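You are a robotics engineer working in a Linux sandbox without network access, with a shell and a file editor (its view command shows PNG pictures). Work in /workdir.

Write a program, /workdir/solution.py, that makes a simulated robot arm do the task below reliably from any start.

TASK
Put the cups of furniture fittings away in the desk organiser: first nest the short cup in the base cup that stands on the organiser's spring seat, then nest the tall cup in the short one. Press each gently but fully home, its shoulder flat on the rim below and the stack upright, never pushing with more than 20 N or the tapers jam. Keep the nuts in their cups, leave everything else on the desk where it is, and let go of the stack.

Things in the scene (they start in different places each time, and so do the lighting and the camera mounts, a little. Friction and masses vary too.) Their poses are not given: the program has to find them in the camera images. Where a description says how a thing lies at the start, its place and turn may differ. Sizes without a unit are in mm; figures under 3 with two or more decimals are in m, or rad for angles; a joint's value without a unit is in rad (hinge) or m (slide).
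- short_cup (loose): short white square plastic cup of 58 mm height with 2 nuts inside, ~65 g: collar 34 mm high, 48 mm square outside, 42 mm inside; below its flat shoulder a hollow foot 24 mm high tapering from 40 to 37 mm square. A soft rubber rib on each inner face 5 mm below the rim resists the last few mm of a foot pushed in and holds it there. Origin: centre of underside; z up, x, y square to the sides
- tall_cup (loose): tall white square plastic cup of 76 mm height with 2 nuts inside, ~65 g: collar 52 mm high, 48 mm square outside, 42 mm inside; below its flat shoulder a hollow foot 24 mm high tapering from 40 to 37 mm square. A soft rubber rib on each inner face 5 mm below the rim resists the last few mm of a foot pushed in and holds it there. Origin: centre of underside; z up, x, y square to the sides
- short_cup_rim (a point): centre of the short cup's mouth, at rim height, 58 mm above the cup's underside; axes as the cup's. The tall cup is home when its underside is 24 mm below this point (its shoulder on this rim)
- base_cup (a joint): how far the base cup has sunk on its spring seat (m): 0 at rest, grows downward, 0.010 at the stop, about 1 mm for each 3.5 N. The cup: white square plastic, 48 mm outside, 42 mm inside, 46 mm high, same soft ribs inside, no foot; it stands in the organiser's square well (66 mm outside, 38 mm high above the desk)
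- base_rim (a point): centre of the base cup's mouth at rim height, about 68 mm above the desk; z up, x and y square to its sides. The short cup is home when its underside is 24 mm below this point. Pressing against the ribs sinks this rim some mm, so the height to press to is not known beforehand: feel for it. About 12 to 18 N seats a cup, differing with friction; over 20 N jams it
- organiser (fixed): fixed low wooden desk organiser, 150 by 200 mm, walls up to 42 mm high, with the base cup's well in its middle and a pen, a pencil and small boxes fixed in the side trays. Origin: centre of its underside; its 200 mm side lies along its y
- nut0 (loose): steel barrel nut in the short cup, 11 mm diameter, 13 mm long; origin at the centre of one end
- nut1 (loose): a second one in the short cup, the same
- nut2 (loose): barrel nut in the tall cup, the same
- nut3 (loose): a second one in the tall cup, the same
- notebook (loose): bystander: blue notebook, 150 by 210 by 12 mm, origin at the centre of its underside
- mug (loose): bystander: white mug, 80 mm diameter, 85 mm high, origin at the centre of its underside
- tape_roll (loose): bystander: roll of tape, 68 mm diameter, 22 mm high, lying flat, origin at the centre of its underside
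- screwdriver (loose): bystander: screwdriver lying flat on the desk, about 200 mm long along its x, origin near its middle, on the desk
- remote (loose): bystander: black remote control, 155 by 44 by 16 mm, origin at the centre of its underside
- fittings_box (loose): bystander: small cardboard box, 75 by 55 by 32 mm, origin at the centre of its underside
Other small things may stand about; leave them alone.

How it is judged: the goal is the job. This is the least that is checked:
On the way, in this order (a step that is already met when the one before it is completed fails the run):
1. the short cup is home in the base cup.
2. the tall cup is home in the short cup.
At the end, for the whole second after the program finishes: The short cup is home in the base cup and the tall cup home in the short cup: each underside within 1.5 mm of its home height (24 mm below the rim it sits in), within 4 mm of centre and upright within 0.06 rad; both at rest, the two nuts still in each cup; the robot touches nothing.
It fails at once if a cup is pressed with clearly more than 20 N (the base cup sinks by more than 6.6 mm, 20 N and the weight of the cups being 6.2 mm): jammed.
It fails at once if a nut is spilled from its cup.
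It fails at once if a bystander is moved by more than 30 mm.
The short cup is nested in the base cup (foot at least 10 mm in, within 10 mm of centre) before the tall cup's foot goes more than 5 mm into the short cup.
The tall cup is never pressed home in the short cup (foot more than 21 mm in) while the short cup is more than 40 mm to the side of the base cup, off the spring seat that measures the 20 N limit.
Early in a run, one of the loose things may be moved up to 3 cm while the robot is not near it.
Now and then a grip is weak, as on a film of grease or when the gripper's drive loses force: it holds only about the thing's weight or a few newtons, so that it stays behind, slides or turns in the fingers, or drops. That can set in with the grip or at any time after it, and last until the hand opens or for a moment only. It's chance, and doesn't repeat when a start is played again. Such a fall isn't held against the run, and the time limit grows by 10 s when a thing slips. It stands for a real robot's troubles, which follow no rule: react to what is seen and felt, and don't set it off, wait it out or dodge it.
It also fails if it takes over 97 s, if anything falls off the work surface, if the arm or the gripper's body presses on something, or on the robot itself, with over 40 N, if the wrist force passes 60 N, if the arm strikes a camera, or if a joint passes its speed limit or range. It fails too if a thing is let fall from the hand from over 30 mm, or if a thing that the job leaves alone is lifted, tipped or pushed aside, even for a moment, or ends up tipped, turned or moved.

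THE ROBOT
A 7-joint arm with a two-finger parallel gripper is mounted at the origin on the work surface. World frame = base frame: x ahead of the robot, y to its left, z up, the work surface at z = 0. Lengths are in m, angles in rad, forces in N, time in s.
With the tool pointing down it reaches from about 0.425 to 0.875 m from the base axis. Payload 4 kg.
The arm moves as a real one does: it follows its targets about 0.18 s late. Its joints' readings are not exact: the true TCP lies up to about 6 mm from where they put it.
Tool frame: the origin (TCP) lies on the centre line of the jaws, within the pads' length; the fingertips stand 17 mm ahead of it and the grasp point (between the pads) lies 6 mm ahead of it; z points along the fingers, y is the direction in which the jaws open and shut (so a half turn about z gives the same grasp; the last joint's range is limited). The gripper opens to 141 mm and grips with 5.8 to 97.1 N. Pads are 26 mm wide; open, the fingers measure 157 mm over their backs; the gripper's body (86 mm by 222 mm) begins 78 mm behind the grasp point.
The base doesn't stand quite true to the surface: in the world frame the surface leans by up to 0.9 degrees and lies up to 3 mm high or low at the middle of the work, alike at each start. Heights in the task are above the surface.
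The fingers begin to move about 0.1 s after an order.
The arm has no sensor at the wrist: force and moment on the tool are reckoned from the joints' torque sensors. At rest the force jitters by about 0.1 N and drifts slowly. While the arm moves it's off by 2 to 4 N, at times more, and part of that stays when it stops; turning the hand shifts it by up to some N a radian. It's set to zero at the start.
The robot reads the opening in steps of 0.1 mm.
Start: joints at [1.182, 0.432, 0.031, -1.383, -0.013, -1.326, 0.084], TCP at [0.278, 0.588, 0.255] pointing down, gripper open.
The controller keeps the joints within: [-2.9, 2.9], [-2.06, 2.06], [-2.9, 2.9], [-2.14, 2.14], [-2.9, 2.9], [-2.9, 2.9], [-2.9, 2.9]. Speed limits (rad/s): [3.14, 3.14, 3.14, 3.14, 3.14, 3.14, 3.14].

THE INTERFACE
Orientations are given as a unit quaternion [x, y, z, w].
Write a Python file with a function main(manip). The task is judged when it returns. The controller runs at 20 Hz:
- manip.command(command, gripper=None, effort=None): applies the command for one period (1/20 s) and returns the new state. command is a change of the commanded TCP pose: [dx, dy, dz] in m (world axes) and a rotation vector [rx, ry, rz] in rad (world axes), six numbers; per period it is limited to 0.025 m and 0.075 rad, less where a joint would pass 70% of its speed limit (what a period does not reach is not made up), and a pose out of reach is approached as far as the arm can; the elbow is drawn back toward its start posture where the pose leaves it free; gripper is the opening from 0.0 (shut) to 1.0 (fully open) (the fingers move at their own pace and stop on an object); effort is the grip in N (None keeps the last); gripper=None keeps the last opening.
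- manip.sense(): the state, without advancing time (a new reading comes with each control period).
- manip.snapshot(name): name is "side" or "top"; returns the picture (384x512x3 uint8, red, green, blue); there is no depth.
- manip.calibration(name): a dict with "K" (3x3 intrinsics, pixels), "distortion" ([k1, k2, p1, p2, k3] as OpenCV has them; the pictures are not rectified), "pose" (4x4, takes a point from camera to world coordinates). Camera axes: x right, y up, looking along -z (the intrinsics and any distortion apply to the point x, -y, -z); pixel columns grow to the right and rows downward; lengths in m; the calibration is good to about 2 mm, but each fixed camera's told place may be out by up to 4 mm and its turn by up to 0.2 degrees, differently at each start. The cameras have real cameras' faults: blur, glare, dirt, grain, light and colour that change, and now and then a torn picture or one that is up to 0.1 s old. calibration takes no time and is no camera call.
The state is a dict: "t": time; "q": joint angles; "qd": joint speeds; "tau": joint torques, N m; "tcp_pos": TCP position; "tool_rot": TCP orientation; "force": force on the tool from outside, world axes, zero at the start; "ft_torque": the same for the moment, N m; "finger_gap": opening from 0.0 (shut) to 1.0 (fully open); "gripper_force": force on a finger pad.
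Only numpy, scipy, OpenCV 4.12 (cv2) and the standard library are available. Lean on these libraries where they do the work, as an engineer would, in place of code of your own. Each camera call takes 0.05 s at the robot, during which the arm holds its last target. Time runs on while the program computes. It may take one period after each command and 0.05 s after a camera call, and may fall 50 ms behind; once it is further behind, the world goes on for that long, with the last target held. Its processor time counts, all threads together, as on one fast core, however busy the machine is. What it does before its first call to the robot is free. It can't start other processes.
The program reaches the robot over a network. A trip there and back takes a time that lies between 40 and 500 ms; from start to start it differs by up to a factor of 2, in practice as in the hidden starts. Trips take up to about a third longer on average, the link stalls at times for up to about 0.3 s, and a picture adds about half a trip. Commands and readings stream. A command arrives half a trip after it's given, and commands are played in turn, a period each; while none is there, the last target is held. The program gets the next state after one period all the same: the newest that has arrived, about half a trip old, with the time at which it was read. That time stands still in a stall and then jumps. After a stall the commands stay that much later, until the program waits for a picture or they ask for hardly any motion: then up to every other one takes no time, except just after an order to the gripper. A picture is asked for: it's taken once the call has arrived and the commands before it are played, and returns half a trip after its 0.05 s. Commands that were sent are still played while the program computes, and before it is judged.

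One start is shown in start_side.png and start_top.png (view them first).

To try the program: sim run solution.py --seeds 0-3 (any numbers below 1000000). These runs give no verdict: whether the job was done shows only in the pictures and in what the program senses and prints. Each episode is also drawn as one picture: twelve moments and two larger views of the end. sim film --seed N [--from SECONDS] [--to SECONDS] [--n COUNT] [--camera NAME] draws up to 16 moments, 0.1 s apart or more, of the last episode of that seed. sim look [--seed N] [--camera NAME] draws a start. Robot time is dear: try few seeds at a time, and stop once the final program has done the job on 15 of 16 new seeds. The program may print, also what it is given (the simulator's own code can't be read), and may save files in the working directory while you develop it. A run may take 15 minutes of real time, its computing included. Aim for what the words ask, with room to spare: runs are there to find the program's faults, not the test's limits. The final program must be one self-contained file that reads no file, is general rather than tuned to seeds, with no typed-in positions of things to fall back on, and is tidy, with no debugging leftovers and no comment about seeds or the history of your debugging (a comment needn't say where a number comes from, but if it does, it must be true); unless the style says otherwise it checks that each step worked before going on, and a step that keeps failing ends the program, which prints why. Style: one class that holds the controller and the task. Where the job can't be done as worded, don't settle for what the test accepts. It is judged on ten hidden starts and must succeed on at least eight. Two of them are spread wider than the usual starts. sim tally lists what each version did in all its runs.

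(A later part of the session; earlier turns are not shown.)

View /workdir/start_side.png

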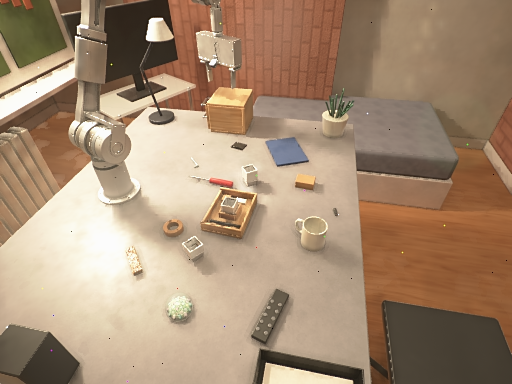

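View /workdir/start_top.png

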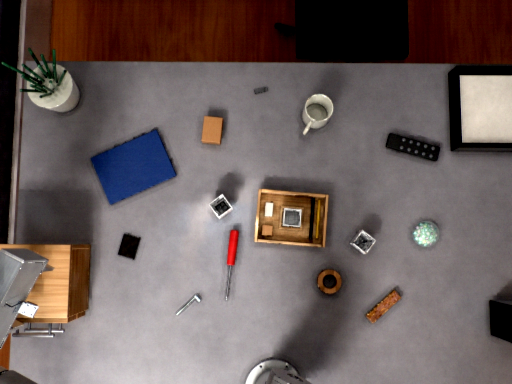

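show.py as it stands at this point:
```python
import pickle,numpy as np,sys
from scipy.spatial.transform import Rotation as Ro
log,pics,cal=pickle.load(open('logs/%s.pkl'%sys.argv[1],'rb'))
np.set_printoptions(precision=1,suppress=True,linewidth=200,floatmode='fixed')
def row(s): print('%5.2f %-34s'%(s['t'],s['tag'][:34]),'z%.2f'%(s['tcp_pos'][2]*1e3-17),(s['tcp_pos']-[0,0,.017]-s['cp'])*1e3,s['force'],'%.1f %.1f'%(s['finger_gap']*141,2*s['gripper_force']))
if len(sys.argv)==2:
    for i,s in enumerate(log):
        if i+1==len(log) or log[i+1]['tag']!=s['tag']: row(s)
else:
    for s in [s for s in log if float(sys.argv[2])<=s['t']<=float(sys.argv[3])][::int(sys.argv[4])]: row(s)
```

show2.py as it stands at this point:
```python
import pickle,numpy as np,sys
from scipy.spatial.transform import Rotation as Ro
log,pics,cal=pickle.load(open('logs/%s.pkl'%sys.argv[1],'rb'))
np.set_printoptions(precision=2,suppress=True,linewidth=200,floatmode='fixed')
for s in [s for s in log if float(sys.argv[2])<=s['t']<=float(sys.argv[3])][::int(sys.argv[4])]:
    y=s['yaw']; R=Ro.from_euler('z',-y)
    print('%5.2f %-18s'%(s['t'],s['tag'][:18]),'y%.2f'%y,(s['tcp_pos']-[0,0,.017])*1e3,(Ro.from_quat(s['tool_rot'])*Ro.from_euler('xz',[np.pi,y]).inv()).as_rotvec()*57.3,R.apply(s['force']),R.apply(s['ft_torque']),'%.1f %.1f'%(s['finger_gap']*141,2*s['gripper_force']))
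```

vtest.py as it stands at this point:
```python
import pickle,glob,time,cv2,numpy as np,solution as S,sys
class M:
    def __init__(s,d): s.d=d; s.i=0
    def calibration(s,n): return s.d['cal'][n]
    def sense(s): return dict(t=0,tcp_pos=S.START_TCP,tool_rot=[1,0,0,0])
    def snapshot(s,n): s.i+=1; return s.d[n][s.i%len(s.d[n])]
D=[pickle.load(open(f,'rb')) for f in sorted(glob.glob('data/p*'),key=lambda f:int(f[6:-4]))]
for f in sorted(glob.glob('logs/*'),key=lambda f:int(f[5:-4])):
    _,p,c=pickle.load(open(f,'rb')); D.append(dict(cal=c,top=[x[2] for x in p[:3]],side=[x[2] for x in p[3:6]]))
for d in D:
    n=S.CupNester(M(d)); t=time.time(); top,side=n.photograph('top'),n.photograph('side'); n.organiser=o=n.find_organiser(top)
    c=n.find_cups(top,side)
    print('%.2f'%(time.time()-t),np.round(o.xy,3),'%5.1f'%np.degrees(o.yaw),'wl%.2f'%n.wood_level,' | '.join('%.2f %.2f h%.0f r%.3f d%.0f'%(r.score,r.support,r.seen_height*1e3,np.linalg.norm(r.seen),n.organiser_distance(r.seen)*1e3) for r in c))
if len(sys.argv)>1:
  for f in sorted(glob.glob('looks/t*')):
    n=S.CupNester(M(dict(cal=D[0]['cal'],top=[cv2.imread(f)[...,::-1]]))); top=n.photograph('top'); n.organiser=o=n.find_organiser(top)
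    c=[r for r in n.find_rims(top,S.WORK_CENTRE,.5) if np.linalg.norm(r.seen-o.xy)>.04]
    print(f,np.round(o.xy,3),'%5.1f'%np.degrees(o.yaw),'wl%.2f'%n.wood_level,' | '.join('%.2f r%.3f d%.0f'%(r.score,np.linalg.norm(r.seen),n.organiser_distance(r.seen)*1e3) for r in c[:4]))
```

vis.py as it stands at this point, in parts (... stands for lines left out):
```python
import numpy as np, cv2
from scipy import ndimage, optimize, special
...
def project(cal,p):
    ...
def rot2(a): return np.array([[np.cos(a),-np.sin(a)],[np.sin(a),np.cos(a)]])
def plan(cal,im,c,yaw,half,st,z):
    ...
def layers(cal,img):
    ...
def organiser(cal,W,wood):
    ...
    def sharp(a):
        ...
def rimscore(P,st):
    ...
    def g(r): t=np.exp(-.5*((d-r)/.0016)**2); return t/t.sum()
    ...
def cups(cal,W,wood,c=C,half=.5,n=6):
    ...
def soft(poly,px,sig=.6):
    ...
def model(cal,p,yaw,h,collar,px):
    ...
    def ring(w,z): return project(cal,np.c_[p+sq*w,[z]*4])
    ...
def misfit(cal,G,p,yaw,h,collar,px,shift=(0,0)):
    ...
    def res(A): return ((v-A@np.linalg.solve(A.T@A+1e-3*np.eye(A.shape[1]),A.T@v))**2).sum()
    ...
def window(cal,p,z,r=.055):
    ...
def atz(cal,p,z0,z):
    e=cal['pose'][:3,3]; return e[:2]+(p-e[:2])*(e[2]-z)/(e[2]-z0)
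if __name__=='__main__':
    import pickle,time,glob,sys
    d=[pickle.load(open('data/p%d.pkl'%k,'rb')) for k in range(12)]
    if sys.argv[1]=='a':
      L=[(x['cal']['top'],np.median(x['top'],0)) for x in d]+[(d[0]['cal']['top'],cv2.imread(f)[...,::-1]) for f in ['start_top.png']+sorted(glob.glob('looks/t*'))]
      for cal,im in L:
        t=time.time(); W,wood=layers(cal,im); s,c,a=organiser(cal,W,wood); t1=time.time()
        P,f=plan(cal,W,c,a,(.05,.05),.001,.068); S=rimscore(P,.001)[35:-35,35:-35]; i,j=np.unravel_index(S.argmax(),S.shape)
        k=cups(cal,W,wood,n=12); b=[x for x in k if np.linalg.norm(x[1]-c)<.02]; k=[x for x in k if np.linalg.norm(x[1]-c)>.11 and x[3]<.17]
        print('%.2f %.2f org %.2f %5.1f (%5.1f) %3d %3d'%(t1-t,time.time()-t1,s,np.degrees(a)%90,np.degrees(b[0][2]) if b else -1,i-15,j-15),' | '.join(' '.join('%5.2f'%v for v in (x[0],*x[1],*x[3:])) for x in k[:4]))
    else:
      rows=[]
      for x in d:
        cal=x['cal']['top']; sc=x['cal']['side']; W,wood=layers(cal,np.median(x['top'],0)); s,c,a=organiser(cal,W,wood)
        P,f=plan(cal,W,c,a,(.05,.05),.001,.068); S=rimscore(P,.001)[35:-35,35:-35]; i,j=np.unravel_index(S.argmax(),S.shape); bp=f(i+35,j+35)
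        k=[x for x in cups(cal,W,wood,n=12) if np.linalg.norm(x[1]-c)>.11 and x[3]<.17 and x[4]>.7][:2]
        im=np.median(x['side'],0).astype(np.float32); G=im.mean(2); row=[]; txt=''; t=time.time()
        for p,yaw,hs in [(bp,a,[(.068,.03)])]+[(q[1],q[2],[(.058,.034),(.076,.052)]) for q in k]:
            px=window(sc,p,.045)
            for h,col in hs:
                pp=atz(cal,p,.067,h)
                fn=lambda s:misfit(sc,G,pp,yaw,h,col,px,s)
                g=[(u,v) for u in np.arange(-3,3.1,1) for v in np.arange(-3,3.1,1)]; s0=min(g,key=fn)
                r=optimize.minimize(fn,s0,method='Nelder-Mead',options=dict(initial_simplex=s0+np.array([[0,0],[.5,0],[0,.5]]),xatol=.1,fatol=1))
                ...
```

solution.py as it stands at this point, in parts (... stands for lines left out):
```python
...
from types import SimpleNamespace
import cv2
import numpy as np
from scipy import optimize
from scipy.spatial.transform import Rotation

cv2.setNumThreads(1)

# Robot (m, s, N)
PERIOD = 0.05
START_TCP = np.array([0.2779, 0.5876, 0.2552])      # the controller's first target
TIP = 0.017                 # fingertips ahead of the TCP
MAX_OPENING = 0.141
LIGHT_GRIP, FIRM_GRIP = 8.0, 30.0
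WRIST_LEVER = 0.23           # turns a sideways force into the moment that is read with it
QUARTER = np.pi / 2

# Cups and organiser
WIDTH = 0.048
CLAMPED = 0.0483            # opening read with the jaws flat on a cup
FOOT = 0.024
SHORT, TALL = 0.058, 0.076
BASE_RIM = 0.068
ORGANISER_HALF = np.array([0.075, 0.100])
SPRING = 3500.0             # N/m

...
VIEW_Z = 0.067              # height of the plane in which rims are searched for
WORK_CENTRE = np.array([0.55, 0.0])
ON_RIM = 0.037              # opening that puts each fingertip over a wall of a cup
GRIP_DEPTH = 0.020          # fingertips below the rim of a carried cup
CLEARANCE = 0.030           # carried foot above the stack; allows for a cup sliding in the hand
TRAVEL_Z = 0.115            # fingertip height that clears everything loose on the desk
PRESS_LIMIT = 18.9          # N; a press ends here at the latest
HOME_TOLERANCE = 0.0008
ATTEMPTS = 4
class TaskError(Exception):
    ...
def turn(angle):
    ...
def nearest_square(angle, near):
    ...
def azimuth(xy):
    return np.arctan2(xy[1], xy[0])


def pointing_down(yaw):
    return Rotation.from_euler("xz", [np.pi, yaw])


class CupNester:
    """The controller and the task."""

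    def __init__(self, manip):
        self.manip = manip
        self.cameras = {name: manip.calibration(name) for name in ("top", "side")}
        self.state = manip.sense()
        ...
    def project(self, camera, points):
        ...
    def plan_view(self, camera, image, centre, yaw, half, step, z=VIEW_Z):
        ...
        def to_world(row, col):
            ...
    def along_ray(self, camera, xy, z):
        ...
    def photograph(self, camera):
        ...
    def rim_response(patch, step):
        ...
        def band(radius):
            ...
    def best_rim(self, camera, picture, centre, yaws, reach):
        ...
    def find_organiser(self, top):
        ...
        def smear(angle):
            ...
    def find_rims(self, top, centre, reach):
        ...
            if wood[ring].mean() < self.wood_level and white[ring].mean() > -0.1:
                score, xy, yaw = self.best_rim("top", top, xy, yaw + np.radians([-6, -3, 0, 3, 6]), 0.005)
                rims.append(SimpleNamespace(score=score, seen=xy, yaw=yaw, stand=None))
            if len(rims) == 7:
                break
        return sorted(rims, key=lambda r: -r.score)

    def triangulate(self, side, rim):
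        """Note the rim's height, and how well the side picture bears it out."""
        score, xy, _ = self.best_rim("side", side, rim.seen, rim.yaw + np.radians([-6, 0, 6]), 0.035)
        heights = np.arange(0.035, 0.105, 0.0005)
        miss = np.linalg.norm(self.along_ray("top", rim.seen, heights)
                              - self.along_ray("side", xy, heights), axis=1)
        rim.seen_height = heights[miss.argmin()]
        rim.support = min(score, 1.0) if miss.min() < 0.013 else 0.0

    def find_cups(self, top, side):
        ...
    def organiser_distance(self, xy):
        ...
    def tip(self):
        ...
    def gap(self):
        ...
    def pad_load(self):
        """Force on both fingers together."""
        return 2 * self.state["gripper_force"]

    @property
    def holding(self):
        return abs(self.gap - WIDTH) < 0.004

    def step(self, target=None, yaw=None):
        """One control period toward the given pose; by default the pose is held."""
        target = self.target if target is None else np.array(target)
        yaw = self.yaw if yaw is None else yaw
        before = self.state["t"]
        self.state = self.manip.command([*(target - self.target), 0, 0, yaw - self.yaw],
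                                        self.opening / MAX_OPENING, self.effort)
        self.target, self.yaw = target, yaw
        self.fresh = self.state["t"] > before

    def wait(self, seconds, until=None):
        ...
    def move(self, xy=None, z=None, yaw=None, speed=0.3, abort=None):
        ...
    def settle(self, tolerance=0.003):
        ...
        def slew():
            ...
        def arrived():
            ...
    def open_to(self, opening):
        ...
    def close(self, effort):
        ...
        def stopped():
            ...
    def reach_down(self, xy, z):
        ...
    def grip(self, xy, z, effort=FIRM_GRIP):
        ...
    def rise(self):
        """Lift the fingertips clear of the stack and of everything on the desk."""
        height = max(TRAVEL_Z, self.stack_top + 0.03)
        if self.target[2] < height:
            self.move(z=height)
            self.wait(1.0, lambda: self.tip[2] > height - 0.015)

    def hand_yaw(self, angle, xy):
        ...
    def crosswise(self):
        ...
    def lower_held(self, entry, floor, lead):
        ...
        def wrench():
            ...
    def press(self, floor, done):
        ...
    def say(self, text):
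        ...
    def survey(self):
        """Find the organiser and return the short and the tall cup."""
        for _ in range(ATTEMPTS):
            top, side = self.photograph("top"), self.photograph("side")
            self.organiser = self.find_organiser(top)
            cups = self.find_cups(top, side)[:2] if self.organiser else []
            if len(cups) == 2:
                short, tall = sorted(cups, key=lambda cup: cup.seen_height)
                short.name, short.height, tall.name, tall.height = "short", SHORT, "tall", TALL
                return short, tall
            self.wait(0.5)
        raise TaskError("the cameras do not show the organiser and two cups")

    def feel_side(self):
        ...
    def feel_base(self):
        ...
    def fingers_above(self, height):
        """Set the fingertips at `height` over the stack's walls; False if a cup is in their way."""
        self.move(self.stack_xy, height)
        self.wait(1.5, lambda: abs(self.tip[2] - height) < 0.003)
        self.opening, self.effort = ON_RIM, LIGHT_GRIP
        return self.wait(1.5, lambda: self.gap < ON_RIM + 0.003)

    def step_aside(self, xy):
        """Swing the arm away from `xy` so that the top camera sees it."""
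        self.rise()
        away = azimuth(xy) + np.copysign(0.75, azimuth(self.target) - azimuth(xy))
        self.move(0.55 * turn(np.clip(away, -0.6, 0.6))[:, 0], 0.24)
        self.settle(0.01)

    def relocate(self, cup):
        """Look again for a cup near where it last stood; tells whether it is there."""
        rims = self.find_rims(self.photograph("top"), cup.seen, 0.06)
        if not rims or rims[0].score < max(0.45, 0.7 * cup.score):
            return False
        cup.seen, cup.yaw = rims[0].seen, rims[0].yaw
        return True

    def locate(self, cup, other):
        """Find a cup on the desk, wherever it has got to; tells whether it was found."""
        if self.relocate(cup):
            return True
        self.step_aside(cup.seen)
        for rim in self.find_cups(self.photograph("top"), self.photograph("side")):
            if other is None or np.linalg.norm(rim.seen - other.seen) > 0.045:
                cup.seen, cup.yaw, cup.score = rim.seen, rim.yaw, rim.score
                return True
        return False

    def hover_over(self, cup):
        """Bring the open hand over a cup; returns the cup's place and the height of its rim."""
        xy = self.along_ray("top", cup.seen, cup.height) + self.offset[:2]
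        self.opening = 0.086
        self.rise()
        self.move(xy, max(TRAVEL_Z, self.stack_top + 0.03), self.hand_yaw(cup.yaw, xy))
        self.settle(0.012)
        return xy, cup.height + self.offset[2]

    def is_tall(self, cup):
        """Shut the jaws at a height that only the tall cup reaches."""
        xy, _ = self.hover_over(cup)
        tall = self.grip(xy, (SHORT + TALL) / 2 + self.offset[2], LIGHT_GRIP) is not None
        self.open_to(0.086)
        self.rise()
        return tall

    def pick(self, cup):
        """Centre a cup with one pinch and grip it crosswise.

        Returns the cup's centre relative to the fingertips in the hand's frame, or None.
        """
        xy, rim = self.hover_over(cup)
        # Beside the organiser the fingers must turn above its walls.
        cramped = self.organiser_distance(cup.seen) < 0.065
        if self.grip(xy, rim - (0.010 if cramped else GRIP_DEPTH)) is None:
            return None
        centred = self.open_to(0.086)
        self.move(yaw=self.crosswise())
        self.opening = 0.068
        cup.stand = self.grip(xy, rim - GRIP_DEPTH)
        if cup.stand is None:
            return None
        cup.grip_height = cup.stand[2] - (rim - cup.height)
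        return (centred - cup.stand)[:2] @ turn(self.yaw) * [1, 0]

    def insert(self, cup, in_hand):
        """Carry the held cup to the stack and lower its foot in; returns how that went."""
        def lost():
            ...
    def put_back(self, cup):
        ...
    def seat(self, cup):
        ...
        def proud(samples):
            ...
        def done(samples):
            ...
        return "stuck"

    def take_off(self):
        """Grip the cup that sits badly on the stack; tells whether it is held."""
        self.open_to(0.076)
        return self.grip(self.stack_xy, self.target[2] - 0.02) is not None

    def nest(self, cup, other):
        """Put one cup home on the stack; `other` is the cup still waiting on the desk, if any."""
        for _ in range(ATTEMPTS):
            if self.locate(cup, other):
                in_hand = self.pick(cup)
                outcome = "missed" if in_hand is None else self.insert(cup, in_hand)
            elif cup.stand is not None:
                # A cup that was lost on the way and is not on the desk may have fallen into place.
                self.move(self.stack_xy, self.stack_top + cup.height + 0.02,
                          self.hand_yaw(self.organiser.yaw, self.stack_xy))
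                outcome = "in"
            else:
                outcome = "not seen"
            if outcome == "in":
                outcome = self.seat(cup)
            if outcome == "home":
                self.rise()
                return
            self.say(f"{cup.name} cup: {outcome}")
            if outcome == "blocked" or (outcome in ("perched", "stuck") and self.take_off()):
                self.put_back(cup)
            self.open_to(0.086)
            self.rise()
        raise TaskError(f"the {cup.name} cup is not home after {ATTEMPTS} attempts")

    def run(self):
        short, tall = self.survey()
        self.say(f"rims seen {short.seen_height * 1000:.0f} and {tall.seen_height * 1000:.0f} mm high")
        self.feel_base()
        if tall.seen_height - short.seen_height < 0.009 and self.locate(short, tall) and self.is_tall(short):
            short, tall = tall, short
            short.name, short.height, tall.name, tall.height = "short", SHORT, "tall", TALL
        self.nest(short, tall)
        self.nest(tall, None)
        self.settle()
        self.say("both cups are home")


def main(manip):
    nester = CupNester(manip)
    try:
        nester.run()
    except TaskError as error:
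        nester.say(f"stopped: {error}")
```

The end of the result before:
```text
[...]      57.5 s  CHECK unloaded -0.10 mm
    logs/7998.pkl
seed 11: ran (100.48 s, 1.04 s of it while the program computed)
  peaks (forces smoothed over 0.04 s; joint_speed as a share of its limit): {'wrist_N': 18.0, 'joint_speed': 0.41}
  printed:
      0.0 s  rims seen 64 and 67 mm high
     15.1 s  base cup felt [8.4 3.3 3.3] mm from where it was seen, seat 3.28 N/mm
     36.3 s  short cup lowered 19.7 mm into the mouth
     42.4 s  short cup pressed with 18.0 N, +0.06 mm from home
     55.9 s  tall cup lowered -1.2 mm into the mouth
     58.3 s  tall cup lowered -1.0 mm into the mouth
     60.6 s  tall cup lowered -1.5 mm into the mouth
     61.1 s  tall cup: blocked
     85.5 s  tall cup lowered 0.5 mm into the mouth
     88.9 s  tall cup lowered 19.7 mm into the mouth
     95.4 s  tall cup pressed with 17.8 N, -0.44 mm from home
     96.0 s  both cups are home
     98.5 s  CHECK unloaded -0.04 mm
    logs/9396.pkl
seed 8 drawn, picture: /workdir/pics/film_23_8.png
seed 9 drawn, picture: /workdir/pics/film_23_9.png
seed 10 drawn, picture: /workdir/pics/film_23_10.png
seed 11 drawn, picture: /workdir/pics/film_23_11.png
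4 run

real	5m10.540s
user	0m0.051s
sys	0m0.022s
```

```bash
cd /workdir; cat > pv.py <<'E'
import pickle,numpy as np,sys,cv2
log,p,c=pickle.load(open('logs/%s.pkl'%sys.argv[1],'rb')); p=p[::3][:int(sys.argv[2])]
L=[x[2][...,::-1].copy() for x in p]
for l,x in zip(L,p): cv2.putText(l,'%.1f'%(log[x[1]-1]['t'] if x[1] else 0),(5,20),0,.6,(0,255,255),2)
while len(L)%3: L.append(L[0]*0)
cv2.imwrite(sys.argv[3],np.vstack([np.hstack(L[i:i+3]) for i in range(0,len(L),3)]))
E
python3 pv.py 483 6 z.png; python3 show.py 9396 | awk '$1>42 && $1<90'; python3 show2.py 9396 50.3 51 1;  python3 show2.py 9396 55.2 56 2; python3 show2.py 9396 57.6 58.4 2; python3 show2.py 9396 59.9 60.7 2;python3 show2.py 9396 84.8 85.6 2; python3 show2.py 9396 88.0 89 3
```

View /workdir/z.png

```text
42.35 move<seat<nest                     z100.56 [  0.3   0.3 -15.7] [-0.4  1.1 15.7] 37.0 15.0
42.70 move<rise<nest                     z116.56 [ -2.1  -0.2 -18.8] [-0.7 -0.1 -1.7] 37.0 0.0
42.75 wait<rise<nest                     z120.75 [ -0.8  -0.1 -14.6] [-0.1 -0.9 -0.8] 37.0 0.0
44.62 move<hover_over<pick               z136.61 [ 6.4 29.5  1.2] [ 0.2  1.2 -0.1] 86.0 0.0
44.77 wait<settle<hover_over             z136.30 [0.5 5.2 0.9] [ 0.1  0.5 -0.5] 86.0 0.0
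46.08 move<reach_down<grip               z68.59 [-0.2 -0.0  9.3] [-0.8 -0.4  0.8] 86.0 0.0
46.27 wait<settle<reach_down             z62.29 [ 0.0 -0.1  3.0] [-0.5 -0.8  1.1] 86.0 0.0
46.98 wait<close<grip                    z58.65 [-0.1 -0.0 -0.7] [-0.3 -0.6  6.2] 51.6 55.1
47.48 wait<open_to<pick                  z57.57 [-0.6  0.2 -1.7] [-1.1 -0.8  1.2] 79.8 0.0
49.12 move<pick<nest                     z61.53 [-0.7  0.7  2.2] [-0.9  2.3 -0.2] 86.0 0.0
49.17 move<reach_down<grip               z61.53 [-0.7  0.7  2.2] [-0.8  2.3 -0.6] 86.0 0.0
49.42 wait<settle<reach_down             z61.40 [-0.8  0.4  2.1] [-0.7  2.6 -1.0] 83.7 0.0
50.02 wait<close<grip                    z58.96 [ 0.1  0.1 -0.3] [-1.8  2.7 -0.6] 50.6 56.2
52.23 move<insert<nest                   z191.75 [  7.0 -38.3   0.9] [ 0.6  0.9 -0.1] 50.6 56.2
52.52 wait<settle<insert                 z191.32 [ 0.7 -2.1  0.5] [-0.5  1.4 -2.0] 50.6 56.2
55.88 lower_held<insert<nest             z160.06 [ 0.9  0.1 -1.9] [-1.2  1.9  7.7] 50.6 56.2
56.33 move<insert<nest                   z161.62 [ -2.6   0.8 -14.4] [0.2 1.5 0.1] 50.6 56.2
56.67 wait<settle<insert                 z174.12 [-1.1  1.1 -1.9] [-2.3  1.1 -1.9] 50.6 56.2
58.33 lower_held<insert<nest             z159.26 [-0.3 -0.4 -2.5] [-2.7  2.4 11.1] 50.6 56.3
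58.77 move<insert<nest                   z165.60 [ -3.6   0.4 -10.2] [-1.1  0.7 -2.1] 50.5 56.4
59.02 wait<settle<insert                 z174.03 [-1.0  0.3 -1.8] [-2.6  0.7 -2.0] 50.5 56.4
60.62 lower_held<insert<nest             z159.70 [-0.1  0.1 -2.6] [-2.9  2.2 11.1] 50.5 56.4
61.08 move<insert<nest                   z165.74 [  0.2   0.2 -10.5] [-0.9  1.4 -2.3] 50.5 56.4
63.60 move<put_back<nest                 z149.09 [ 3.6  3.8 65.3] [-1.6  1.0  0.2] 50.5 56.4
64.22 wait<settle<put_back               z85.56 [0.4 0.8 1.8] [-1.8  0.8  0.7] 50.5 56.4
68.53 lower_held<put_back<nest           z59.02 [-0.2  0.0 -0.2] [-2.4  3.0 13.0] 50.5 56.5
68.97 wait<open_to<put_back              z58.13 [ 0.4 -0.2 -1.1] [-0.3  0.7  1.8] 78.7 0.0
69.03 wait<open_to<nest                  z57.79 [-0.1  0.1 -1.4] [-1.2  0.8  0.4] 83.5 0.0
69.72 move<rise<nest                     z109.14 [  0.1  -0.1 -26.2] [-2.3  1.4 -1.2] 86.0 0.0
69.83 wait<rise<nest                     z122.52 [  0.3  -0.2 -12.8] [-1.5  0.8  0.0] 86.0 0.0
72.13 move<step_aside<locate             z235.21 [ 16.1 -19.1  -4.8] [-1.4  0.0  0.8] 86.0 0.0
72.28 wait<settle<step_aside             z239.89 [ 4.8 -2.7 -0.1] [-1.0  0.2 -0.1] 86.0 0.0
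75.43 move<hover_over<pick               z142.14 [ 2.0 26.9  6.8] [-0.2  2.1  0.6] 86.0 0.0
75.53 wait<settle<hover_over             z138.51 [-0.8  9.7  3.1] [-0.8  1.4  0.7] 86.0 0.0
76.83 move<reach_down<grip               z67.97 [-0.1 -0.1  8.7] [-2.0  1.2  1.9] 86.0 0.0
76.98 wait<settle<reach_down             z61.97 [-0.1 -0.0  2.7] [-1.5  0.8  1.6] 86.0 0.0
77.68 wait<close<grip                    z59.43 [-0.0 -0.2  0.1] [-1.7  1.0  4.2] 48.0 59.9
78.13 wait<open_to<pick                  z58.39 [-0.2  0.3 -0.9] [-0.9  0.8  1.4] 77.5 0.0
79.78 move<pick<nest                     z58.44 [ 0.0 -0.1 -0.9] [0.0 0.1 0.9] 86.0 0.0
79.83 move<reach_down<grip               z58.45 [ 0.1 -0.1 -0.9] [ 0.4 -0.5  1.1] 86.0 0.0
80.03 wait<settle<reach_down             z58.45 [-0.1 -0.2 -0.9] [-0.0 -0.2  1.4] 83.0 0.0
80.58 wait<close<grip                    z60.91 [-0.1  0.1  1.6] [-0.5 -0.1 -1.4] 48.3 59.7
82.78 move<insert<nest                   z193.70 [  5.7 -25.9   1.7] [-0.0 -0.7 -0.2] 48.3 59.7
82.98 wait<settle<insert                 z193.02 [ 1.8 -0.1  1.1] [-1.0 -1.6 -0.2] 48.3 59.7
85.48 lower_held<insert<nest             z158.94 [ 0.3 -0.3 -2.5] [-1.4  0.4 10.7] 48.3 60.0
85.92 move<insert<nest                   z164.42 [ -1.0  -0.8 -11.0] [ 0.1  0.6 -2.5] 48.3 59.7
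86.13 wait<settle<insert                 z172.82 [ 0.1 -0.3 -2.6] [-0.5 -0.0 -1.9] 48.3 59.7
88.88 lower_held<insert<nest             z139.02 [ 0.0 -0.1 -3.3] [-1.9 -1.8  8.8] 48.3 59.8
89.33 wait<open_to<insert                z138.72 [-1.4  0.3 -3.6] [-0.2 -1.6  1.2] 74.1 0.0
89.73 move<fingers_above<seat            z150.08 [ -1.7   0.6 -18.3] [-0.4 -1.5 -1.9] 76.0 0.0
50.32 move<insert<nest   y-0.97 [ 610.37 -284.28   59.90] [0.00 0.01 0.06] [-2.84 -0.02 -1.58] [-0.02 -0.09  0.05] 50.6 56.2
50.38 move<insert<nest   y-0.97 [ 610.80 -284.48   61.46] [-0.04 -0.07  0.07] [-2.30  0.93 -2.35] [ 0.03 -0.17  0.08] 50.6 56.2
50.42 move<insert<nest   y-0.97 [ 609.88 -284.14   63.89] [0.00 0.02 0.06] [-2.54  0.78 -3.22] [-0.02 -0.06  0.07] 50.6 56.2
50.48 move<insert<nest   y-0.97 [ 608.31 -283.53   67.51] [0.09 0.20 0.04] [-2.45  0.88 -4.34] [-0.08  0.03  0.09] 50.6 56.2
50.52 move<insert<nest   y-0.97 [ 607.26 -283.10   73.20] [0.17 0.36 0.04] [-2.53  0.57 -3.27] [-0.07 -0.02  0.07] 50.6 56.2
50.58 move<insert<nest   y-0.97 [ 607.04 -282.94   80.78] [0.20 0.42 0.04] [-2.80  0.82 -3.60] [-0.08  0.02  0.08] 50.6 56.2
50.62 move<insert<nest   y-0.97 [ 607.76 -283.23   89.64] [0.16 0.34 0.05] [-1.95  0.22 -3.91] [-0.06  0.06  0.04] 50.6 56.2
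50.67 move<insert<nest   y-0.97 [ 608.99 -283.78   99.29] [0.08 0.15 0.06] [-3.02 -0.37 -3.30] [-0.03 -0.00  0.03] 50.6 56.2
50.73 move<insert<nest   y-0.97 [ 610.14 -284.29  109.44] [-0.01 -0.02  0.07] [-0.97 -0.01 -2.12] [ 0.02 -0.09  0.01] 50.6 56.2
50.77 move<insert<nest   y-0.97 [ 610.19 -284.29  119.92] [-0.00 -0.03  0.07] [-1.68 -0.68 -1.78] [-0.01 -0.04 -0.01] 50.6 56.2
50.83 move<insert<nest   y-0.97 [ 610.21 -284.30  130.41] [-0.01 -0.03  0.07] [-3.00 -0.90 -2.47] [-0.02 -0.04 -0.01] 50.6 56.2
50.88 move<insert<nest   y-0.97 [ 610.28 -284.35  140.81] [-0.01 -0.05  0.07] [-1.81  0.01 -2.29] [-0.03 -0.02  0.02] 50.6 56.2
50.92 move<insert<nest   y-0.97 [ 610.36 -284.41  150.83] [-0.02 -0.06  0.07] [-2.13  0.31 -2.04] [-0.03 -0.02  0.04] 50.6 56.2
50.98 move<insert<nest   y-0.97 [ 610.40 -284.47  160.20] [-0.03 -0.08 -0.07] [-2.34 -0.36 -2.16] [-0.04 -0.02  0.02] 50.6 56.2
55.23 lower_held<insert< y-0.42 [623.31  -4.90 166.05] [-0.00 -0.00  0.08] [-2.26  0.83  0.70] [-0.01 -0.17  0.08] 50.6 56.2
55.33 lower_held<insert< y-0.42 [623.31  -4.91 164.93] [-0.00 -0.00  0.08] [-2.27  0.76  0.94] [-0.01 -0.18  0.07] 50.6 56.2
55.42 lower_held<insert< y-0.42 [623.28  -4.90 163.57] [-0.00  0.00  0.08] [-2.08  0.67  0.83] [-0.01 -0.18  0.06] 50.6 56.2
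55.52 lower_held<insert< y-0.42 [623.44  -4.90 162.58] [-0.00 -0.02  0.08] [-2.13  1.10  2.13] [ 0.02 -0.18  0.08] 50.6 56.2
55.62 lower_held<insert< y-0.42 [623.63  -4.91 162.00] [-0.00 -0.05  0.08] [-1.90  1.05  3.40] [ 0.05 -0.12  0.07] 50.6 56.2
55.72 lower_held<insert< y-0.42 [623.80  -4.88 161.43] [-0.00 -0.08  0.08] [-2.00  0.86  4.76] [ 0.08 -0.10  0.06] 50.6 56.2
55.83 lower_held<insert< y-0.42 [624.04  -4.86 160.54] [-0.00 -0.12  0.08] [-1.87  1.44  6.91] [ 0.15 -0.07  0.07] 50.6 56.2
55.92 move<insert<nest   y-0.42 [624.26  -4.81 159.63] [ 0.00 -0.16  0.08] [-1.97  1.37  8.66] [ 0.23 -0.03  0.06] 50.6 56.3
57.62 lower_held<insert< y-0.42 [625.32  -6.21 169.04] [ 0.00 -0.06  0.03] [-2.19  0.64  1.05] [ 0.00 -0.20  0.06] 50.6 56.2
57.73 lower_held<insert< y-0.42 [625.21  -6.37 167.22] [-0.00 -0.03  0.02] [-2.57  1.03  0.81] [-0.01 -0.19  0.08] 50.6 56.2
57.83 lower_held<insert< y-0.42 [625.15  -6.50 165.53] [-0.00 -0.01  0.01] [-2.21  1.17  0.75] [-0.03 -0.18  0.10] 50.6 56.2
57.92 lower_held<insert< y-0.42 [625.13  -6.31 163.95] [-0.00 -0.00  0.02] [-2.29  1.43  0.68] [-0.01 -0.18  0.11] 50.6 56.2
58.02 lower_held<insert< y-0.42 [625.03  -6.19 162.34] [-0.01  0.01  0.04] [-2.58  1.46  3.11] [-0.05 -0.12  0.13] 50.6 56.2
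58.12 lower_held<insert< y-0.42 [624.66  -6.14 161.28] [-0.03  0.08  0.06] [-2.38  1.43  5.24] [ 0.01 -0.11  0.11] 50.6 56.3
58.23 lower_held<insert< y-0.42 [624.72  -6.12 160.12] [-0.04  0.06  0.07] [-2.71  1.04  8.27] [-0.02  0.07  0.10] 50.6 56.3
58.33 lower_held<insert< y-0.42 [624.82  -6.16 159.26] [-0.05  0.03  0.17] [-3.42  1.08 11.06] [-0.03  0.21  0.11] 50.6 56.3
59.92 lower_held<insert< y-0.42 [627.23  -6.42 169.50] [ 0.02 -0.08  0.08] [-1.80  0.37  0.48] [-0.01 -0.15  0.05] 50.5 56.4
60.02 lower_held<insert< y-0.42 [627.12  -6.40 167.82] [ 0.02 -0.04  0.08] [-1.85  0.46  0.74] [-0.00 -0.16  0.05] 50.5 56.4
60.12 lower_held<insert< y-0.42 [627.06  -6.41 166.26] [ 0.02 -0.02  0.08] [-1.72  0.60  0.82] [ 0.00 -0.17  0.06] 50.5 56.4
60.23 lower_held<insert< y-0.42 [627.04  -6.41 164.37] [ 0.02 -0.00  0.08] [-2.07  0.66  0.83] [-0.00 -0.18  0.07] 50.5 56.4
60.32 lower_held<insert< y-0.42 [627.03  -6.41 162.83] [0.02 0.00 0.08] [-2.42  0.47  2.00] [-0.03 -0.14  0.06] 50.5 56.4
60.42 lower_held<insert< y-0.42 [626.68  -6.45 161.64] [0.01 0.06 0.08] [-2.36  0.55  5.17] [ 0.04 -0.11  0.06] 50.5 56.4
60.52 lower_held<insert< y-0.42 [626.63  -6.46 160.55] [-0.00  0.06  0.08] [-2.99  0.85  8.55] [0.15 0.02 0.06] 50.5 56.4
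60.62 lower_held<insert< y-0.42 [626.83  -6.49 159.70] [-0.01  0.02  0.08] [-3.55  0.77 11.09] [0.13 0.18 0.07] 50.5 56.4
84.83 lower_held<insert< y1.15 [622.87  -4.60 167.76] [ 0.00 -0.00  0.08] [-0.02  0.10  1.09] [ 0.04 -0.11  0.00] 48.3 59.7
84.93 lower_held<insert< y1.15 [622.87  -4.61 166.07] [-0.00 -0.00  0.08] [-0.33  0.20  0.72] [ 0.02 -0.10  0.01] 48.3 59.7
85.03 lower_held<insert< y1.15 [622.88  -4.61 164.54] [ 0.00 -0.00  0.08] [-0.40 -0.22  1.08] [ 0.03 -0.13 -0.00] 48.3 59.7
85.13 lower_held<insert< y1.15 [622.87  -4.61 162.65] [ 0.00 -0.00  0.08] [-0.46  0.28  1.49] [ 0.03 -0.14  0.02] 48.3 59.7
85.23 lower_held<insert< y1.15 [622.98  -4.65 161.43] [-0.01 -0.02  0.08] [-0.56  0.79  4.26] [ 0.07 -0.13  0.03] 48.3 59.8
85.33 lower_held<insert< y1.15 [623.07  -4.69 160.36] [-0.02 -0.03  0.09] [-0.27  0.92  7.36] [ 0.07 -0.15  0.01] 48.3 59.9
85.43 lower_held<insert< y1.15 [623.13  -4.81 159.28] [-0.04 -0.04  0.09] [-0.15  1.16 10.07] [ 0.05 -0.14  0.04] 48.3 60.0
85.53 move<insert<nest   y1.15 [623.12  -4.91 158.76] [-0.05 -0.04  0.09] [-0.12  1.47 11.14] [ 0.04 -0.14  0.04] 48.3 60.0
88.03 lower_held<insert< y1.15 [620.90  -3.95 151.99] [-0.01  0.02  0.07] [-2.11 -0.84  1.31] [ 0.07 -0.08 -0.03] 48.3 59.7
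88.17 lower_held<insert< y1.15 [620.81  -4.01 149.61] [-0.01  0.03  0.07] [-2.05 -0.22  1.60] [ 0.04 -0.05  0.02] 48.3 59.7
88.33 lower_held<insert< y1.15 [620.70  -4.07 146.94] [-0.02  0.05  0.07] [-2.22 -0.31  1.23] [ 0.03 -0.02  0.01] 48.3 59.7
88.48 lower_held<insert< y1.15 [620.61  -4.15 144.41] [-0.01  0.05  0.07] [-2.24  0.08  1.38] [0.01 0.00 0.03] 48.3 59.7
88.62 lower_held<insert< y1.15 [620.63  -4.26 142.27] [-0.01  0.04  0.06] [-1.99  0.13  3.50] [ 0.04 -0.07  0.04] 48.3 59.7
88.78 lower_held<insert< y1.15 [620.69  -4.24 140.21] [-0.02  0.01  0.07] [-2.11  0.59  7.46] [ 0.19 -0.07  0.03] 48.3 59.8
88.93 wait<open_to<inser y1.15 [620.75  -4.25 138.62] [-0.03 -0.01  0.08] [-2.33  1.12  9.81] [0.32 0.00 0.03] 48.3 59.8
```

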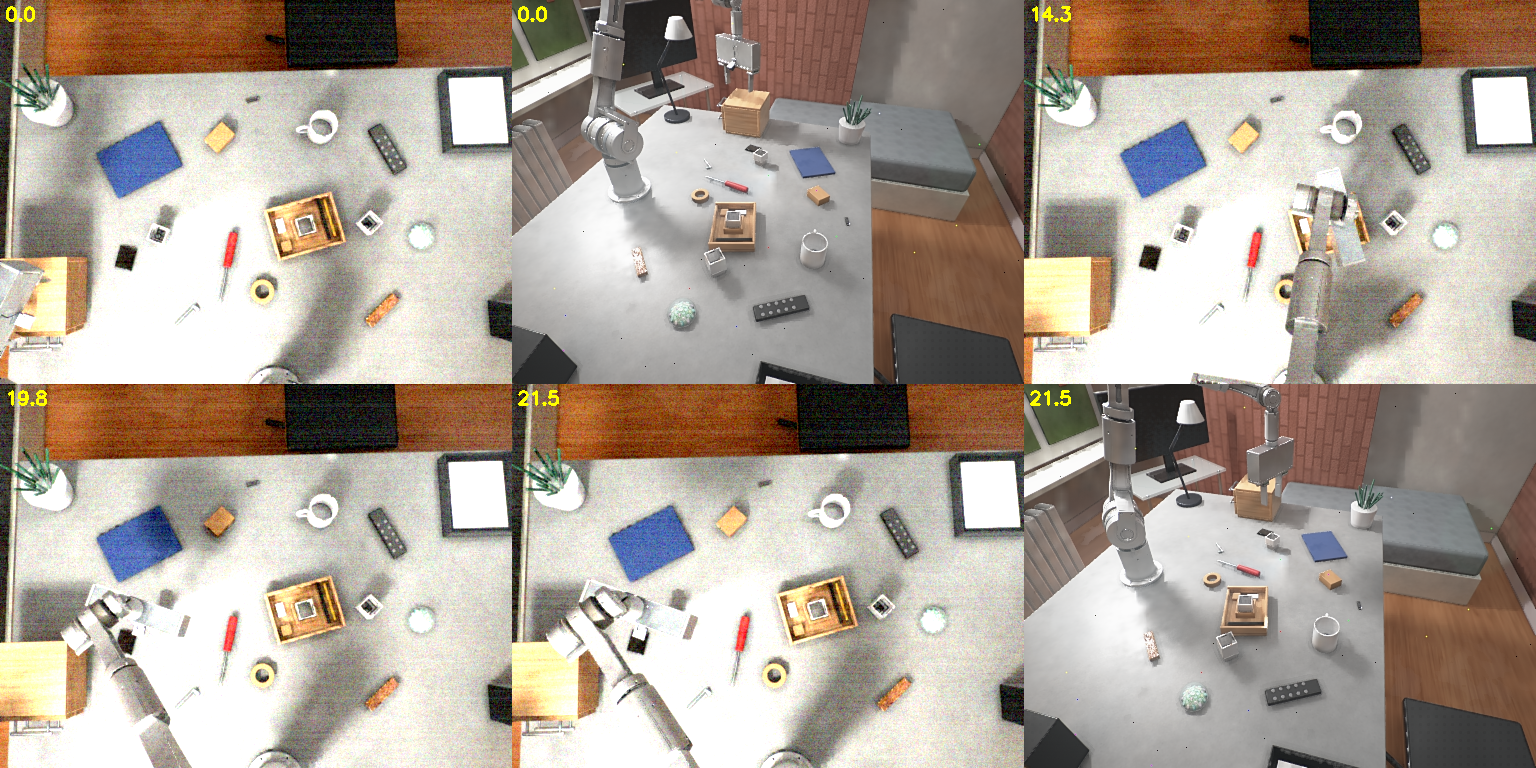

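```bash
cd /workdir; cat > ytest.py <<'E'
import pickle,glob,time,cv2,numpy as np,solution as S,vis
from scipy import optimize
src=open('vtest.py').read(); exec(src[:src.index('for d in D:')])
def fit(cal,G,p,yaw,h,r):
    px=vis.window(cal,p,h-.012,r)
    f=lambda v:vis.misfit(cal,G,p+v[:2]*1e-3,yaw+np.radians(v[2]*2),h,h-.024,px)
    o=optimize.minimize(f,np.zeros(3),method='Nelder-Mead',options=dict(initial_simplex=np.r_[np.zeros((1,3)),np.eye(3)*1.5],xatol=.1,fatol=1))
    return o.x*[1,1,2],o.fun
E=[]
for d in D:
    n=S.CupNester(M(d)); top,side=n.photograph('top'),n.photograph('side'); n.organiser=o=n.find_organiser(top)
    c=sorted(n.find_cups(top,side)[:2],key=lambda r:r.seen_height); t=''
    for r,h in zip(c,(.058,.076)):
        t0=time.time();a,fa=fit(d['cal']['top'],top.white,n.along_ray('top',r.seen,h),r.yaw,h,.042);t0=time.time()-t0
        _,xy,ys=n.best_rim('side',side,r.seen,r.yaw+np.radians(np.arange(-12,13,1.5)),.035)
        b,fb=fit(d['cal']['side'],side.white,n.along_ray('side',xy,h),ys,h,.045); ys=np.degrees(ys-r.yaw)
        t+=' top %4.1f %4.1f yaw %5.1f (%.2f) side rim %5.1f fit %5.1f (%.2f)|'%(*a,fa,ys,ys+b[2],fb); E.append((0,a[2],ys,ys+b[2]))
    print(np.round(o.xy,2),t,round(t0,2))
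E=np.array(E); print(np.round(np.median(abs(E[:,:,None]-E[:,None]),0),1))
E
OPENBLAS_NUM_THREADS=1 python3 ytest.py; python3 - <<'E'
import pickle,glob,itertools
for f in sorted(glob.glob('/workdir/logs/*'),key=lambda f:int(f[14:-4])):
    log,_,_=pickle.load(open(f,'rb')); print(f,[round(list(g)[-1]['finger_gap']*141,1) for t,g in itertools.groupby(log,lambda s:s['tag']) if t.startswith('wait<close')])
E
```

```text
[0.53 0.02]  top -0.2 -1.4 yaw  -0.1 (0.37) side rim   1.5 fit   0.4 (0.58)| top  1.7  0.3 yaw  -0.3 (0.23) side rim   1.5 fit  -1.3 (0.51)| 0.08
[0.61 0.13]  top  1.2 -1.4 yaw   0.7 (0.18) side rim   0.0 fit   0.9 (0.20)| top  1.5  0.6 yaw  -2.2 (0.29) side rim   0.0 fit  -1.3 (0.58)| 0.09
[0.59 0.11]  top  0.7 -1.2 yaw   3.3 (0.39) side rim   4.5 fit   3.0 (0.26)| top  0.6  3.1 yaw  -1.7 (0.34) side rim  -1.5 fit  -2.1 (0.29)| 0.08
[0.63 0.08]  top -0.2  1.8 yaw  -2.1 (0.36) side rim   4.5 fit  -1.0 (0.29)| top  1.2 -2.8 yaw  -2.5 (0.16) side rim  -1.5 fit  -0.2 (0.67)| 0.07
[0.53 0.04]  top  0.6  1.0 yaw   1.4 (0.41) side rim   4.5 fit   6.5 (0.41)| top -0.1 -2.3 yaw   2.7 (0.25) side rim   3.0 fit   3.2 (0.44)| 0.09
[ 0.61 -0.01]  top  2.3  3.8 yaw   1.8 (0.46) side rim  10.5 fit  11.8 (0.49)| top  4.6 -7.1 yaw -20.9 (0.41) side rim -12.0 fit -20.7 (0.36)| 0.14
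[0.45 0.07]  top  0.8  0.7 yaw  -1.5 (0.33) side rim   3.0 fit   0.9 (0.28)| top  0.7 -2.4 yaw  -3.0 (0.17) side rim  -1.5 fit  -3.5 (0.26)| 0.09
[0.59 0.1 ]  top  1.6 -1.4 yaw   2.0 (0.48) side rim   1.5 fit   2.9 (0.39)| top  0.4  0.8 yaw   0.5 (0.35) side rim   1.5 fit  -2.7 (0.52)| 0.06
[0.55 0.02]  top  0.9 -1.1 yaw  -1.0 (0.34) side rim  -1.5 fit  -0.9 (0.35)| top  1.2  2.8 yaw   0.2 (0.14) side rim   3.0 fit   2.9 (0.20)| 0.08
[ 0.47 -0.08]  top  0.5  1.1 yaw   0.2 (0.40) side rim   4.5 fit   1.1 (0.24)| top  0.6 -0.8 yaw  -1.6 (0.27) side rim   0.0 fit  -0.8 (0.38)| 0.07
[0.68 0.03]  top  0.2  0.3 yaw   0.7 (0.29) side rim   3.0 fit  -2.6 (0.28)| top  0.4 -1.4 yaw  -0.1 (0.18) side rim   0.0 fit  -1.0 (0.20)| 0.07
[ 0.48 -0.15]  top  1.2 -2.0 yaw   1.9 (0.19) side rim   3.0 fit   2.1 (0.40)| top  0.7  1.4 yaw   0.9 (0.26) side rim   3.0 fit  -4.1 (0.59)| 0.08
[0.53 0.02]  top -0.3 -1.2 yaw  -0.0 (0.38) side rim   1.5 fit   0.5 (0.57)| top  2.1  0.3 yaw   0.1 (0.22) side rim   3.0 fit  -1.3 (0.50)| 0.09
[ 0.48 -0.1 ]  top -1.0  0.9 yaw  -6.4 (0.36) side rim   3.0 fit  -0.5 (0.59)| top  3.7 -6.7 yaw   1.4 (0.21) side rim   0.0 fit   0.4 (0.42)| 0.11
[0.48 0.01]  top  0.8 -1.0 yaw  -1.5 (0.26) side rim  -1.5 fit  -2.0 (0.40)| top  1.2  2.0 yaw   1.8 (0.21) side rim  10.5 fit   6.0 (0.31)| 0.09
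[0.61 0.13]  top  1.2 -1.4 yaw   0.7 (0.18) side rim   0.0 fit   1.1 (0.20)| top  1.5  0.6 yaw  -1.7 (0.28) side rim  -3.0 fit  -1.8 (0.60)| 0.08
[0.59 0.11]  top  0.7 -1.2 yaw   3.4 (0.40) side rim   4.5 fit   2.9 (0.26)| top  0.7  3.1 yaw  -1.8 (0.35) side rim  -3.0 fit  -3.3 (0.28)| 0.11
[0.53 0.04]  top -0.2  0.5 yaw   1.1 (0.42) side rim   4.5 fit   6.5 (0.40)| top -1.8  1.2 yaw   1.5 (0.60) side rim   3.0 fit   4.0 (0.34)| 0.12
[ 0.57 -0.09]  top  2.0  0.4 yaw  -3.8 (0.30) side rim   0.0 fit  -2.2 (0.38)| top  1.4  0.1 yaw   0.1 (0.23) side rim  -1.5 fit  -0.4 (0.31)| 0.05
[ 0.69 -0.05]  top  0.6 -0.2 yaw  -1.3 (0.30) side rim   0.0 fit  -1.0 (0.30)| top  0.9  1.8 yaw  -0.2 (0.27) side rim   0.0 fit   0.9 (0.25)| 0.07
[ 0.61 -0.01]  top  2.3  3.8 yaw   1.9 (0.46) side rim  12.0 fit  10.6 (0.35)| top  4.7 -7.1 yaw -20.8 (0.41) side rim -12.0 fit -20.9 (0.38)| 0.16
[[0.  1.5 3.  2. ]
 [1.5 0.  1.6 0.9]
 [3.  1.6 0.  1.3]
 [2.  0.9 1.3 0. ]]
/workdir/logs/0.pkl [48.3, 48.3, 49.4, 48.0, 48.2, 48.2]
/workdir/logs/483.pkl [48.3, 48.3, 25.0]
/workdir/logs/2101.pkl [48.3, 48.2, 48.2, 48.0, 48.4, 48.0]
/workdir/logs/2445.pkl [48.4, 48.2, 48.0, 48.0, 48.0, 48.0]
/workdir/logs/3064.pkl [48.4, 48.4, 48.3, 48.4, 48.9, 48.0, 48.0, 48.0, 48.0, 48.0]
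/workdir/logs/3441.pkl [48.3, 48.3, 48.2, 48.2, 48.0, 48.2, 48.0, 48.0]
/workdir/logs/5355.pkl [48.3, 48.2, 48.0, 48.0, 48.0, 48.2, 48.0, 48.0]
/workdir/logs/7998.pkl [48.3, 48.3, 48.3, 48.3, 48.0, 48.0, 48.2, 48.0]
/workdir/logs/9396.pkl [48.3, 48.3, 48.2, 48.3, 25.0, 48.2, 48.0, 51.6, 50.6, 48.0, 48.3]
```

```bash
cd /workdir; cat > e.py <<'E'
exec(open('ed.py').read())
rep("from scipy import optimize","from scipy import optimize, special")
rep("CLAMPED = 0.0483            # opening read with the jaws flat on a cup","MOUTH = 0.042\nCLAMPED = 0.0483            # opening read with the jaws flat on the base cup")
rep("MAX_OPENING = 0.141\n","MAX_OPENING = 0.141\nPAD_WIDTH = 0.026\n")
rep('''class CupNester:''','''def coverage(polygon, pixels):
    """The share of each blurred pixel that a convex polygon covers."""
    edges = np.roll(polygon, -1, axis=0) - polygon
    normals = edges[:, ::-1] * [-1, 1] / (np.linalg.norm(edges, axis=1, keepdims=True) + 1e-9)
    normals *= np.sign(normals[0] @ (polygon.mean(axis=0) - polygon[0]))
    return special.expit(2.8 * (pixels @ normals.T - (normals * polygon).sum(axis=1))).prod(axis=1)


class CupNester:''')
rep('''    def triangulate(self''','''    def cup_faces(self, xy, yaw, height, pixels):
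        """Coverage of `pixels` by each face of a standing cup that the top camera sees."""
        corners = np.array([[1, 1], [-1, 1], [-1, -1], [1, -1]]) @ turn(yaw).T / 2
        rings = [np.c_[xy + corners * width, [z] * 4] for z in (height, FOOT) for width in (WIDTH, MOUTH)]
        outer, inner, low_outer, low_inner = self.project("top", np.vstack(rings)).reshape(4, 4, 2)
        mouth = coverage(inner, pixels)
        faces = [coverage(outer, pixels) - mouth, mouth]
        toward_camera = self.cameras["top"]["pose"][:2, 3] - xy
        for a, b in ((0, 1), (1, 2), (2, 3), (3, 0)):
            facing = (corners[a] + corners[b]) @ toward_camera
            if facing > 0.03:
                faces.append(coverage(np.array([outer[a], outer[b], low_outer[b], low_outer[a]]), pixels))
            elif facing < 0:
                wall = np.array([inner[a], inner[b], low_inner[b], low_inner[a]])
                faces.append(mouth * coverage(wall, pixels))
        return faces

    def fit_cup(self, top, rim, height):
        """Refine a rim's place and yaw by fitting a whole cup, each face with its own brightness."""
        xy = self.along_ray("top", rim.seen, height)
        middle, edge = self.project("top", np.array([[*xy, height], [*xy, height]]) - [[0, 0, 0.012],
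                                                                                     [0.042, 0, 0.012]])
        radius = np.linalg.norm(edge - middle)
        grid = np.mgrid[-int(radius):int(radius) + 1, -int(radius):int(radius) + 1].reshape(2, -1).T
        grid = grid[np.linalg.norm(grid, axis=1) <= radius]
        pixels = np.clip(grid + np.round(middle).astype(int), 0, np.array(top.white.shape[::-1]) - 1)
        values = top.white[pixels[:, 1], pixels[:, 0]]
        background = [np.ones(len(grid)), *grid.T / radius]

        def misfit(change):
            faces = self.cup_faces(xy + change[:2], rim.yaw + change[2], height, pixels)
            basis = np.array(background + faces)
            shades = np.linalg.solve(basis @ basis.T + 1e-3 * np.eye(len(basis)), basis @ values)
            return np.mean((values - shades @ basis) ** 2)

        simplex = np.vstack([np.zeros(3), np.diag([0.0015, 0.0015, 0.05])])
        fits = [optimize.minimize(misfit, simplex[0], method="Nelder-Mead",
                                  options={"initial_simplex": simplex + [0, 0, twist], "maxfev": 70})
                for twist in (-0.2, 0, 0.2)]
        change = min(fits, key=lambda fit: fit.fun).x
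        if np.linalg.norm(change[:2]) < 0.012:
            rim.seen, rim.yaw = rim.seen + change[:2], rim.yaw + change[2]

    def triangulate(self''')
rep('''                short, tall = sorted(cups,''','''                for cup in cups:
                    self.fit_cup(top, cup, VIEW_Z)
                    self.triangulate(side, cup)
                short, tall = sorted(cups,''')
fn('step_aside','''
    def step_aside(self, xy):
        """Swing the arm away from `xy`, toward the middle of the desk, so that the cameras see it."""
        self.rise()
        self.move(0.55 * turn(azimuth(xy) - np.copysign(0.65, xy[1]))[:, 0], 0.22)
        self.settle(0.01)
''')
fn('relocate','''
    def recheck(self, cup):
        """Look for a cup near where it last stood; tells whether it is there."""
        top = self.photograph("top")
        rims = self.find_rims(top, cup.seen, 0.06)
        if not rims or rims[0].score < max(0.4, 0.7 * cup.score):
            return False
        cup.seen, cup.yaw = rims[0].seen, rims[0].yaw
        self.fit_cup(top, cup, cup.height)
        return True
''')
fn('locate','''
    def locate(self, cup, other):
        """Find a cup on the desk, wherever it has got to; tells whether it was found."""
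        if np.linalg.norm(self.target[:2] - cup.seen) > 0.1 and self.recheck(cup):
            return True
        self.step_aside(cup.seen)
        if self.recheck(cup):
            return True
        top = self.photograph("top")
        for rim in self.find_cups(top, self.photograph("side")):
            if other is None or np.linalg.norm(rim.seen - other.seen) > 0.045:
                cup.seen, cup.yaw, cup.score = rim.seen, rim.yaw, rim.score
                self.fit_cup(top, cup, cup.height)
                return True
        return False
''')
fn('is_tall','''
    def is_tall(self, cup):
        """Shut the jaws at a height that only the tall cup reaches."""
        xy, _ = self.hover_over(cup)
        tall = self.grip(xy, (SHORT + TALL) / 2 + self.offset[2], LIGHT_GRIP) is not None
        self.open_to(0.086)
        return tall

    def grip_square(self, xy, z):
        """Grip a cup flat between the pads; returns where the hand met it, or None.

        Friction holds a skewed cup as it is. The gap tells by how much it is turned but not
        which way, so one way is tried and then the other.
        """
        met = self.grip(xy, z)
        for sense in (1, -1):
            skew = (self.gap - WIDTH) / PAD_WIDTH
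            if not 0.025 < skew < 0.5:
                break
            self.open_to(0.072)
            self.move(yaw=self.yaw + sense * skew)
            self.settle()
            met = self.close(FIRM_GRIP)
        return met
''')
rep("if self.grip(xy, rim - (0.010","if self.grip_square(xy, rim - (0.010")
rep("cup.stand = self.grip(xy,","cup.stand = self.grip_square(xy,")
rep('''        self.opening = 0.086
        self.rise()
        self.move(xy, max(TRAVEL_Z, self.stack_top + 0.03), self.hand_yaw(cup.yaw, xy))
        self.settle(0.012)
''','''        self.opening = 0.086
        if np.linalg.norm(xy - self.target[:2]) > 0.005:
            self.rise()
            self.move(xy, self.travel_height, self.hand_yaw(cup.yaw, xy))
            self.settle(0.012)
''')
rep('''        height = max(TRAVEL_Z, self.stack_top + 0.03)
''','''        height = self.travel_height
''')
rep('''    def step(self''','''    @property
    def travel_height(self):
        return max(TRAVEL_Z, self.stack_top + 0.03)

    def step(self''')
rep('''    def nest(self, cup, other):''','''    def nest(self, cup, other, located=False):''')
rep("            if self.locate(cup, other):\n","            if located or self.locate(cup, other):\n                located = False\n")
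fn('run','''
    def run(self):
        short, tall = self.survey()
        self.say(f"rims seen {short.seen_height * 1000:.0f} and {tall.seen_height * 1000:.0f} mm high")
        self.feel_base()
        located = self.locate(short, tall)
        # When the pictures leave a doubt which cup is which, the jaws decide.
        if located and not 0.010 < tall.seen_height - short.seen_height < 0.03 and self.is_tall(short):
            short, tall, located = tall, short, False
            short.name, short.height, tall.name, tall.height = "short", SHORT, "tall", TALL
        self.nest(short, tall, located)
        self.nest(tall, None)
        self.settle()
        self.say("both cups are home")
''')
rep('''        middle, edge = self.project("top", np.array([[*xy, height], [*xy, height]]) - [[0, 0, 0.012],
                                                                                     [0.042, 0, 0.012]])
''','''        middle, edge = self.project("top", np.c_[[xy, xy + [0.042, 0]], [height - 0.012] * 2])
''')
open('solution.py','w').write(s)
E
python3 e.py; cat > v2.py <<'E'
src=open('vtest.py').read(); exec(src[:src.index('for d in D:')])
for d in D:
    n=S.CupNester(M(d)); t=time.time(); a,b=n.survey(); t=time.time()-t; top=n.photograph('top'); o=[]
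    for c in (a,b):
        p,y=c.seen,c.yaw; ok=n.recheck(c); o+=[ok,np.round((c.seen-p)*1e3,1),round(np.degrees((c.yaw-y+np.pi/4)%(np.pi/2)-np.pi/4),1)]
    print('%.2f h %.0f %.0f  d%.0f'%(t,a.seen_height*1e3,b.seen_height*1e3,(b.seen_height-a.seen_height)*1e3),*o)
E
OPENBLAS_NUM_THREADS=1 python3 v2.py
```

```text
2.00 h 55 76  d21 True [-0.  0.] 0.0 True [0.4 0.1] -0.2
1.89 h 46 67  d21 True [0.1 0.1] 0.1 True [0.1 0.4] -0.3
1.63 h 55 76  d21 True [-0.1  0.2] -0.2 True [-0.   0.1] -0.0
1.52 h 57 74  d17 True [-0.  -0.1] 0.1 True [ 0.2 -0.6] -0.0
1.84 h 55 71  d16 True [0.2 0.1] -0.0 True [ 0.1 -0.5] 0.3
1.76 h 62 74  d12 True [-0.1 -0.1] -0.0 True [ 0.8 -1.2] -1.2
1.99 h 57 70  d14 True [-0.   0.1] 0.1 True [ 0.4 -0.5] 0.2
1.79 h 61 77  d16 True [-0.2  0.5] 0.1 True [0.1 0.4] 0.1
1.67 h 53 74  d21 True [-0.   0.1] -0.0 True [0.3 0.5] -0.3
1.86 h 56 73  d17 True [ 0.  -0.1] 0.2 True [ 0.  -0.2] 0.0
1.79 h 54 68  d14 True [ 0. -0.] 0.2 True [ 0.2 -0.4] 0.2
1.72 h 57 81  d24 True [-0.   0.1] 0.2 True [0.  0.2] 0.2
1.56 h 55 77  d22 True [-0. -0.] 0.0 True [0.4 0.1] -0.2
1.78 h 60 74  d15 True [-0.1 -0.5] 1.1 True [ 0.4 -0.7] 0.6
2.00 h 57 76  d19 True [-0.3  0.1] -0.1 True [0.  0.4] 0.2
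2.14 h 46 67  d21 True [0.1 0.1] 0.1 True [0.1 0.4] -0.4
1.90 h 55 76  d21 True [-0.1  0.1] -0.2 True [-0.   0.1] -0.0
1.81 h 55 71  d16 True [0.1 0.1] -0.0 True [ 0.1 -0.6] 0.4
1.96 h 56 75  d19 True [-0.1  0. ] 0.0 True [ 0.2 -0.5] -0.5
1.90 h 62 85  d23 True [-0.  0.] 0.1 True [0.1 0.2] 0.1
1.94 h 62 74  d12 True [-0.1 -0.1] -0.1 True [ 0.8 -1.2] -1.3
```

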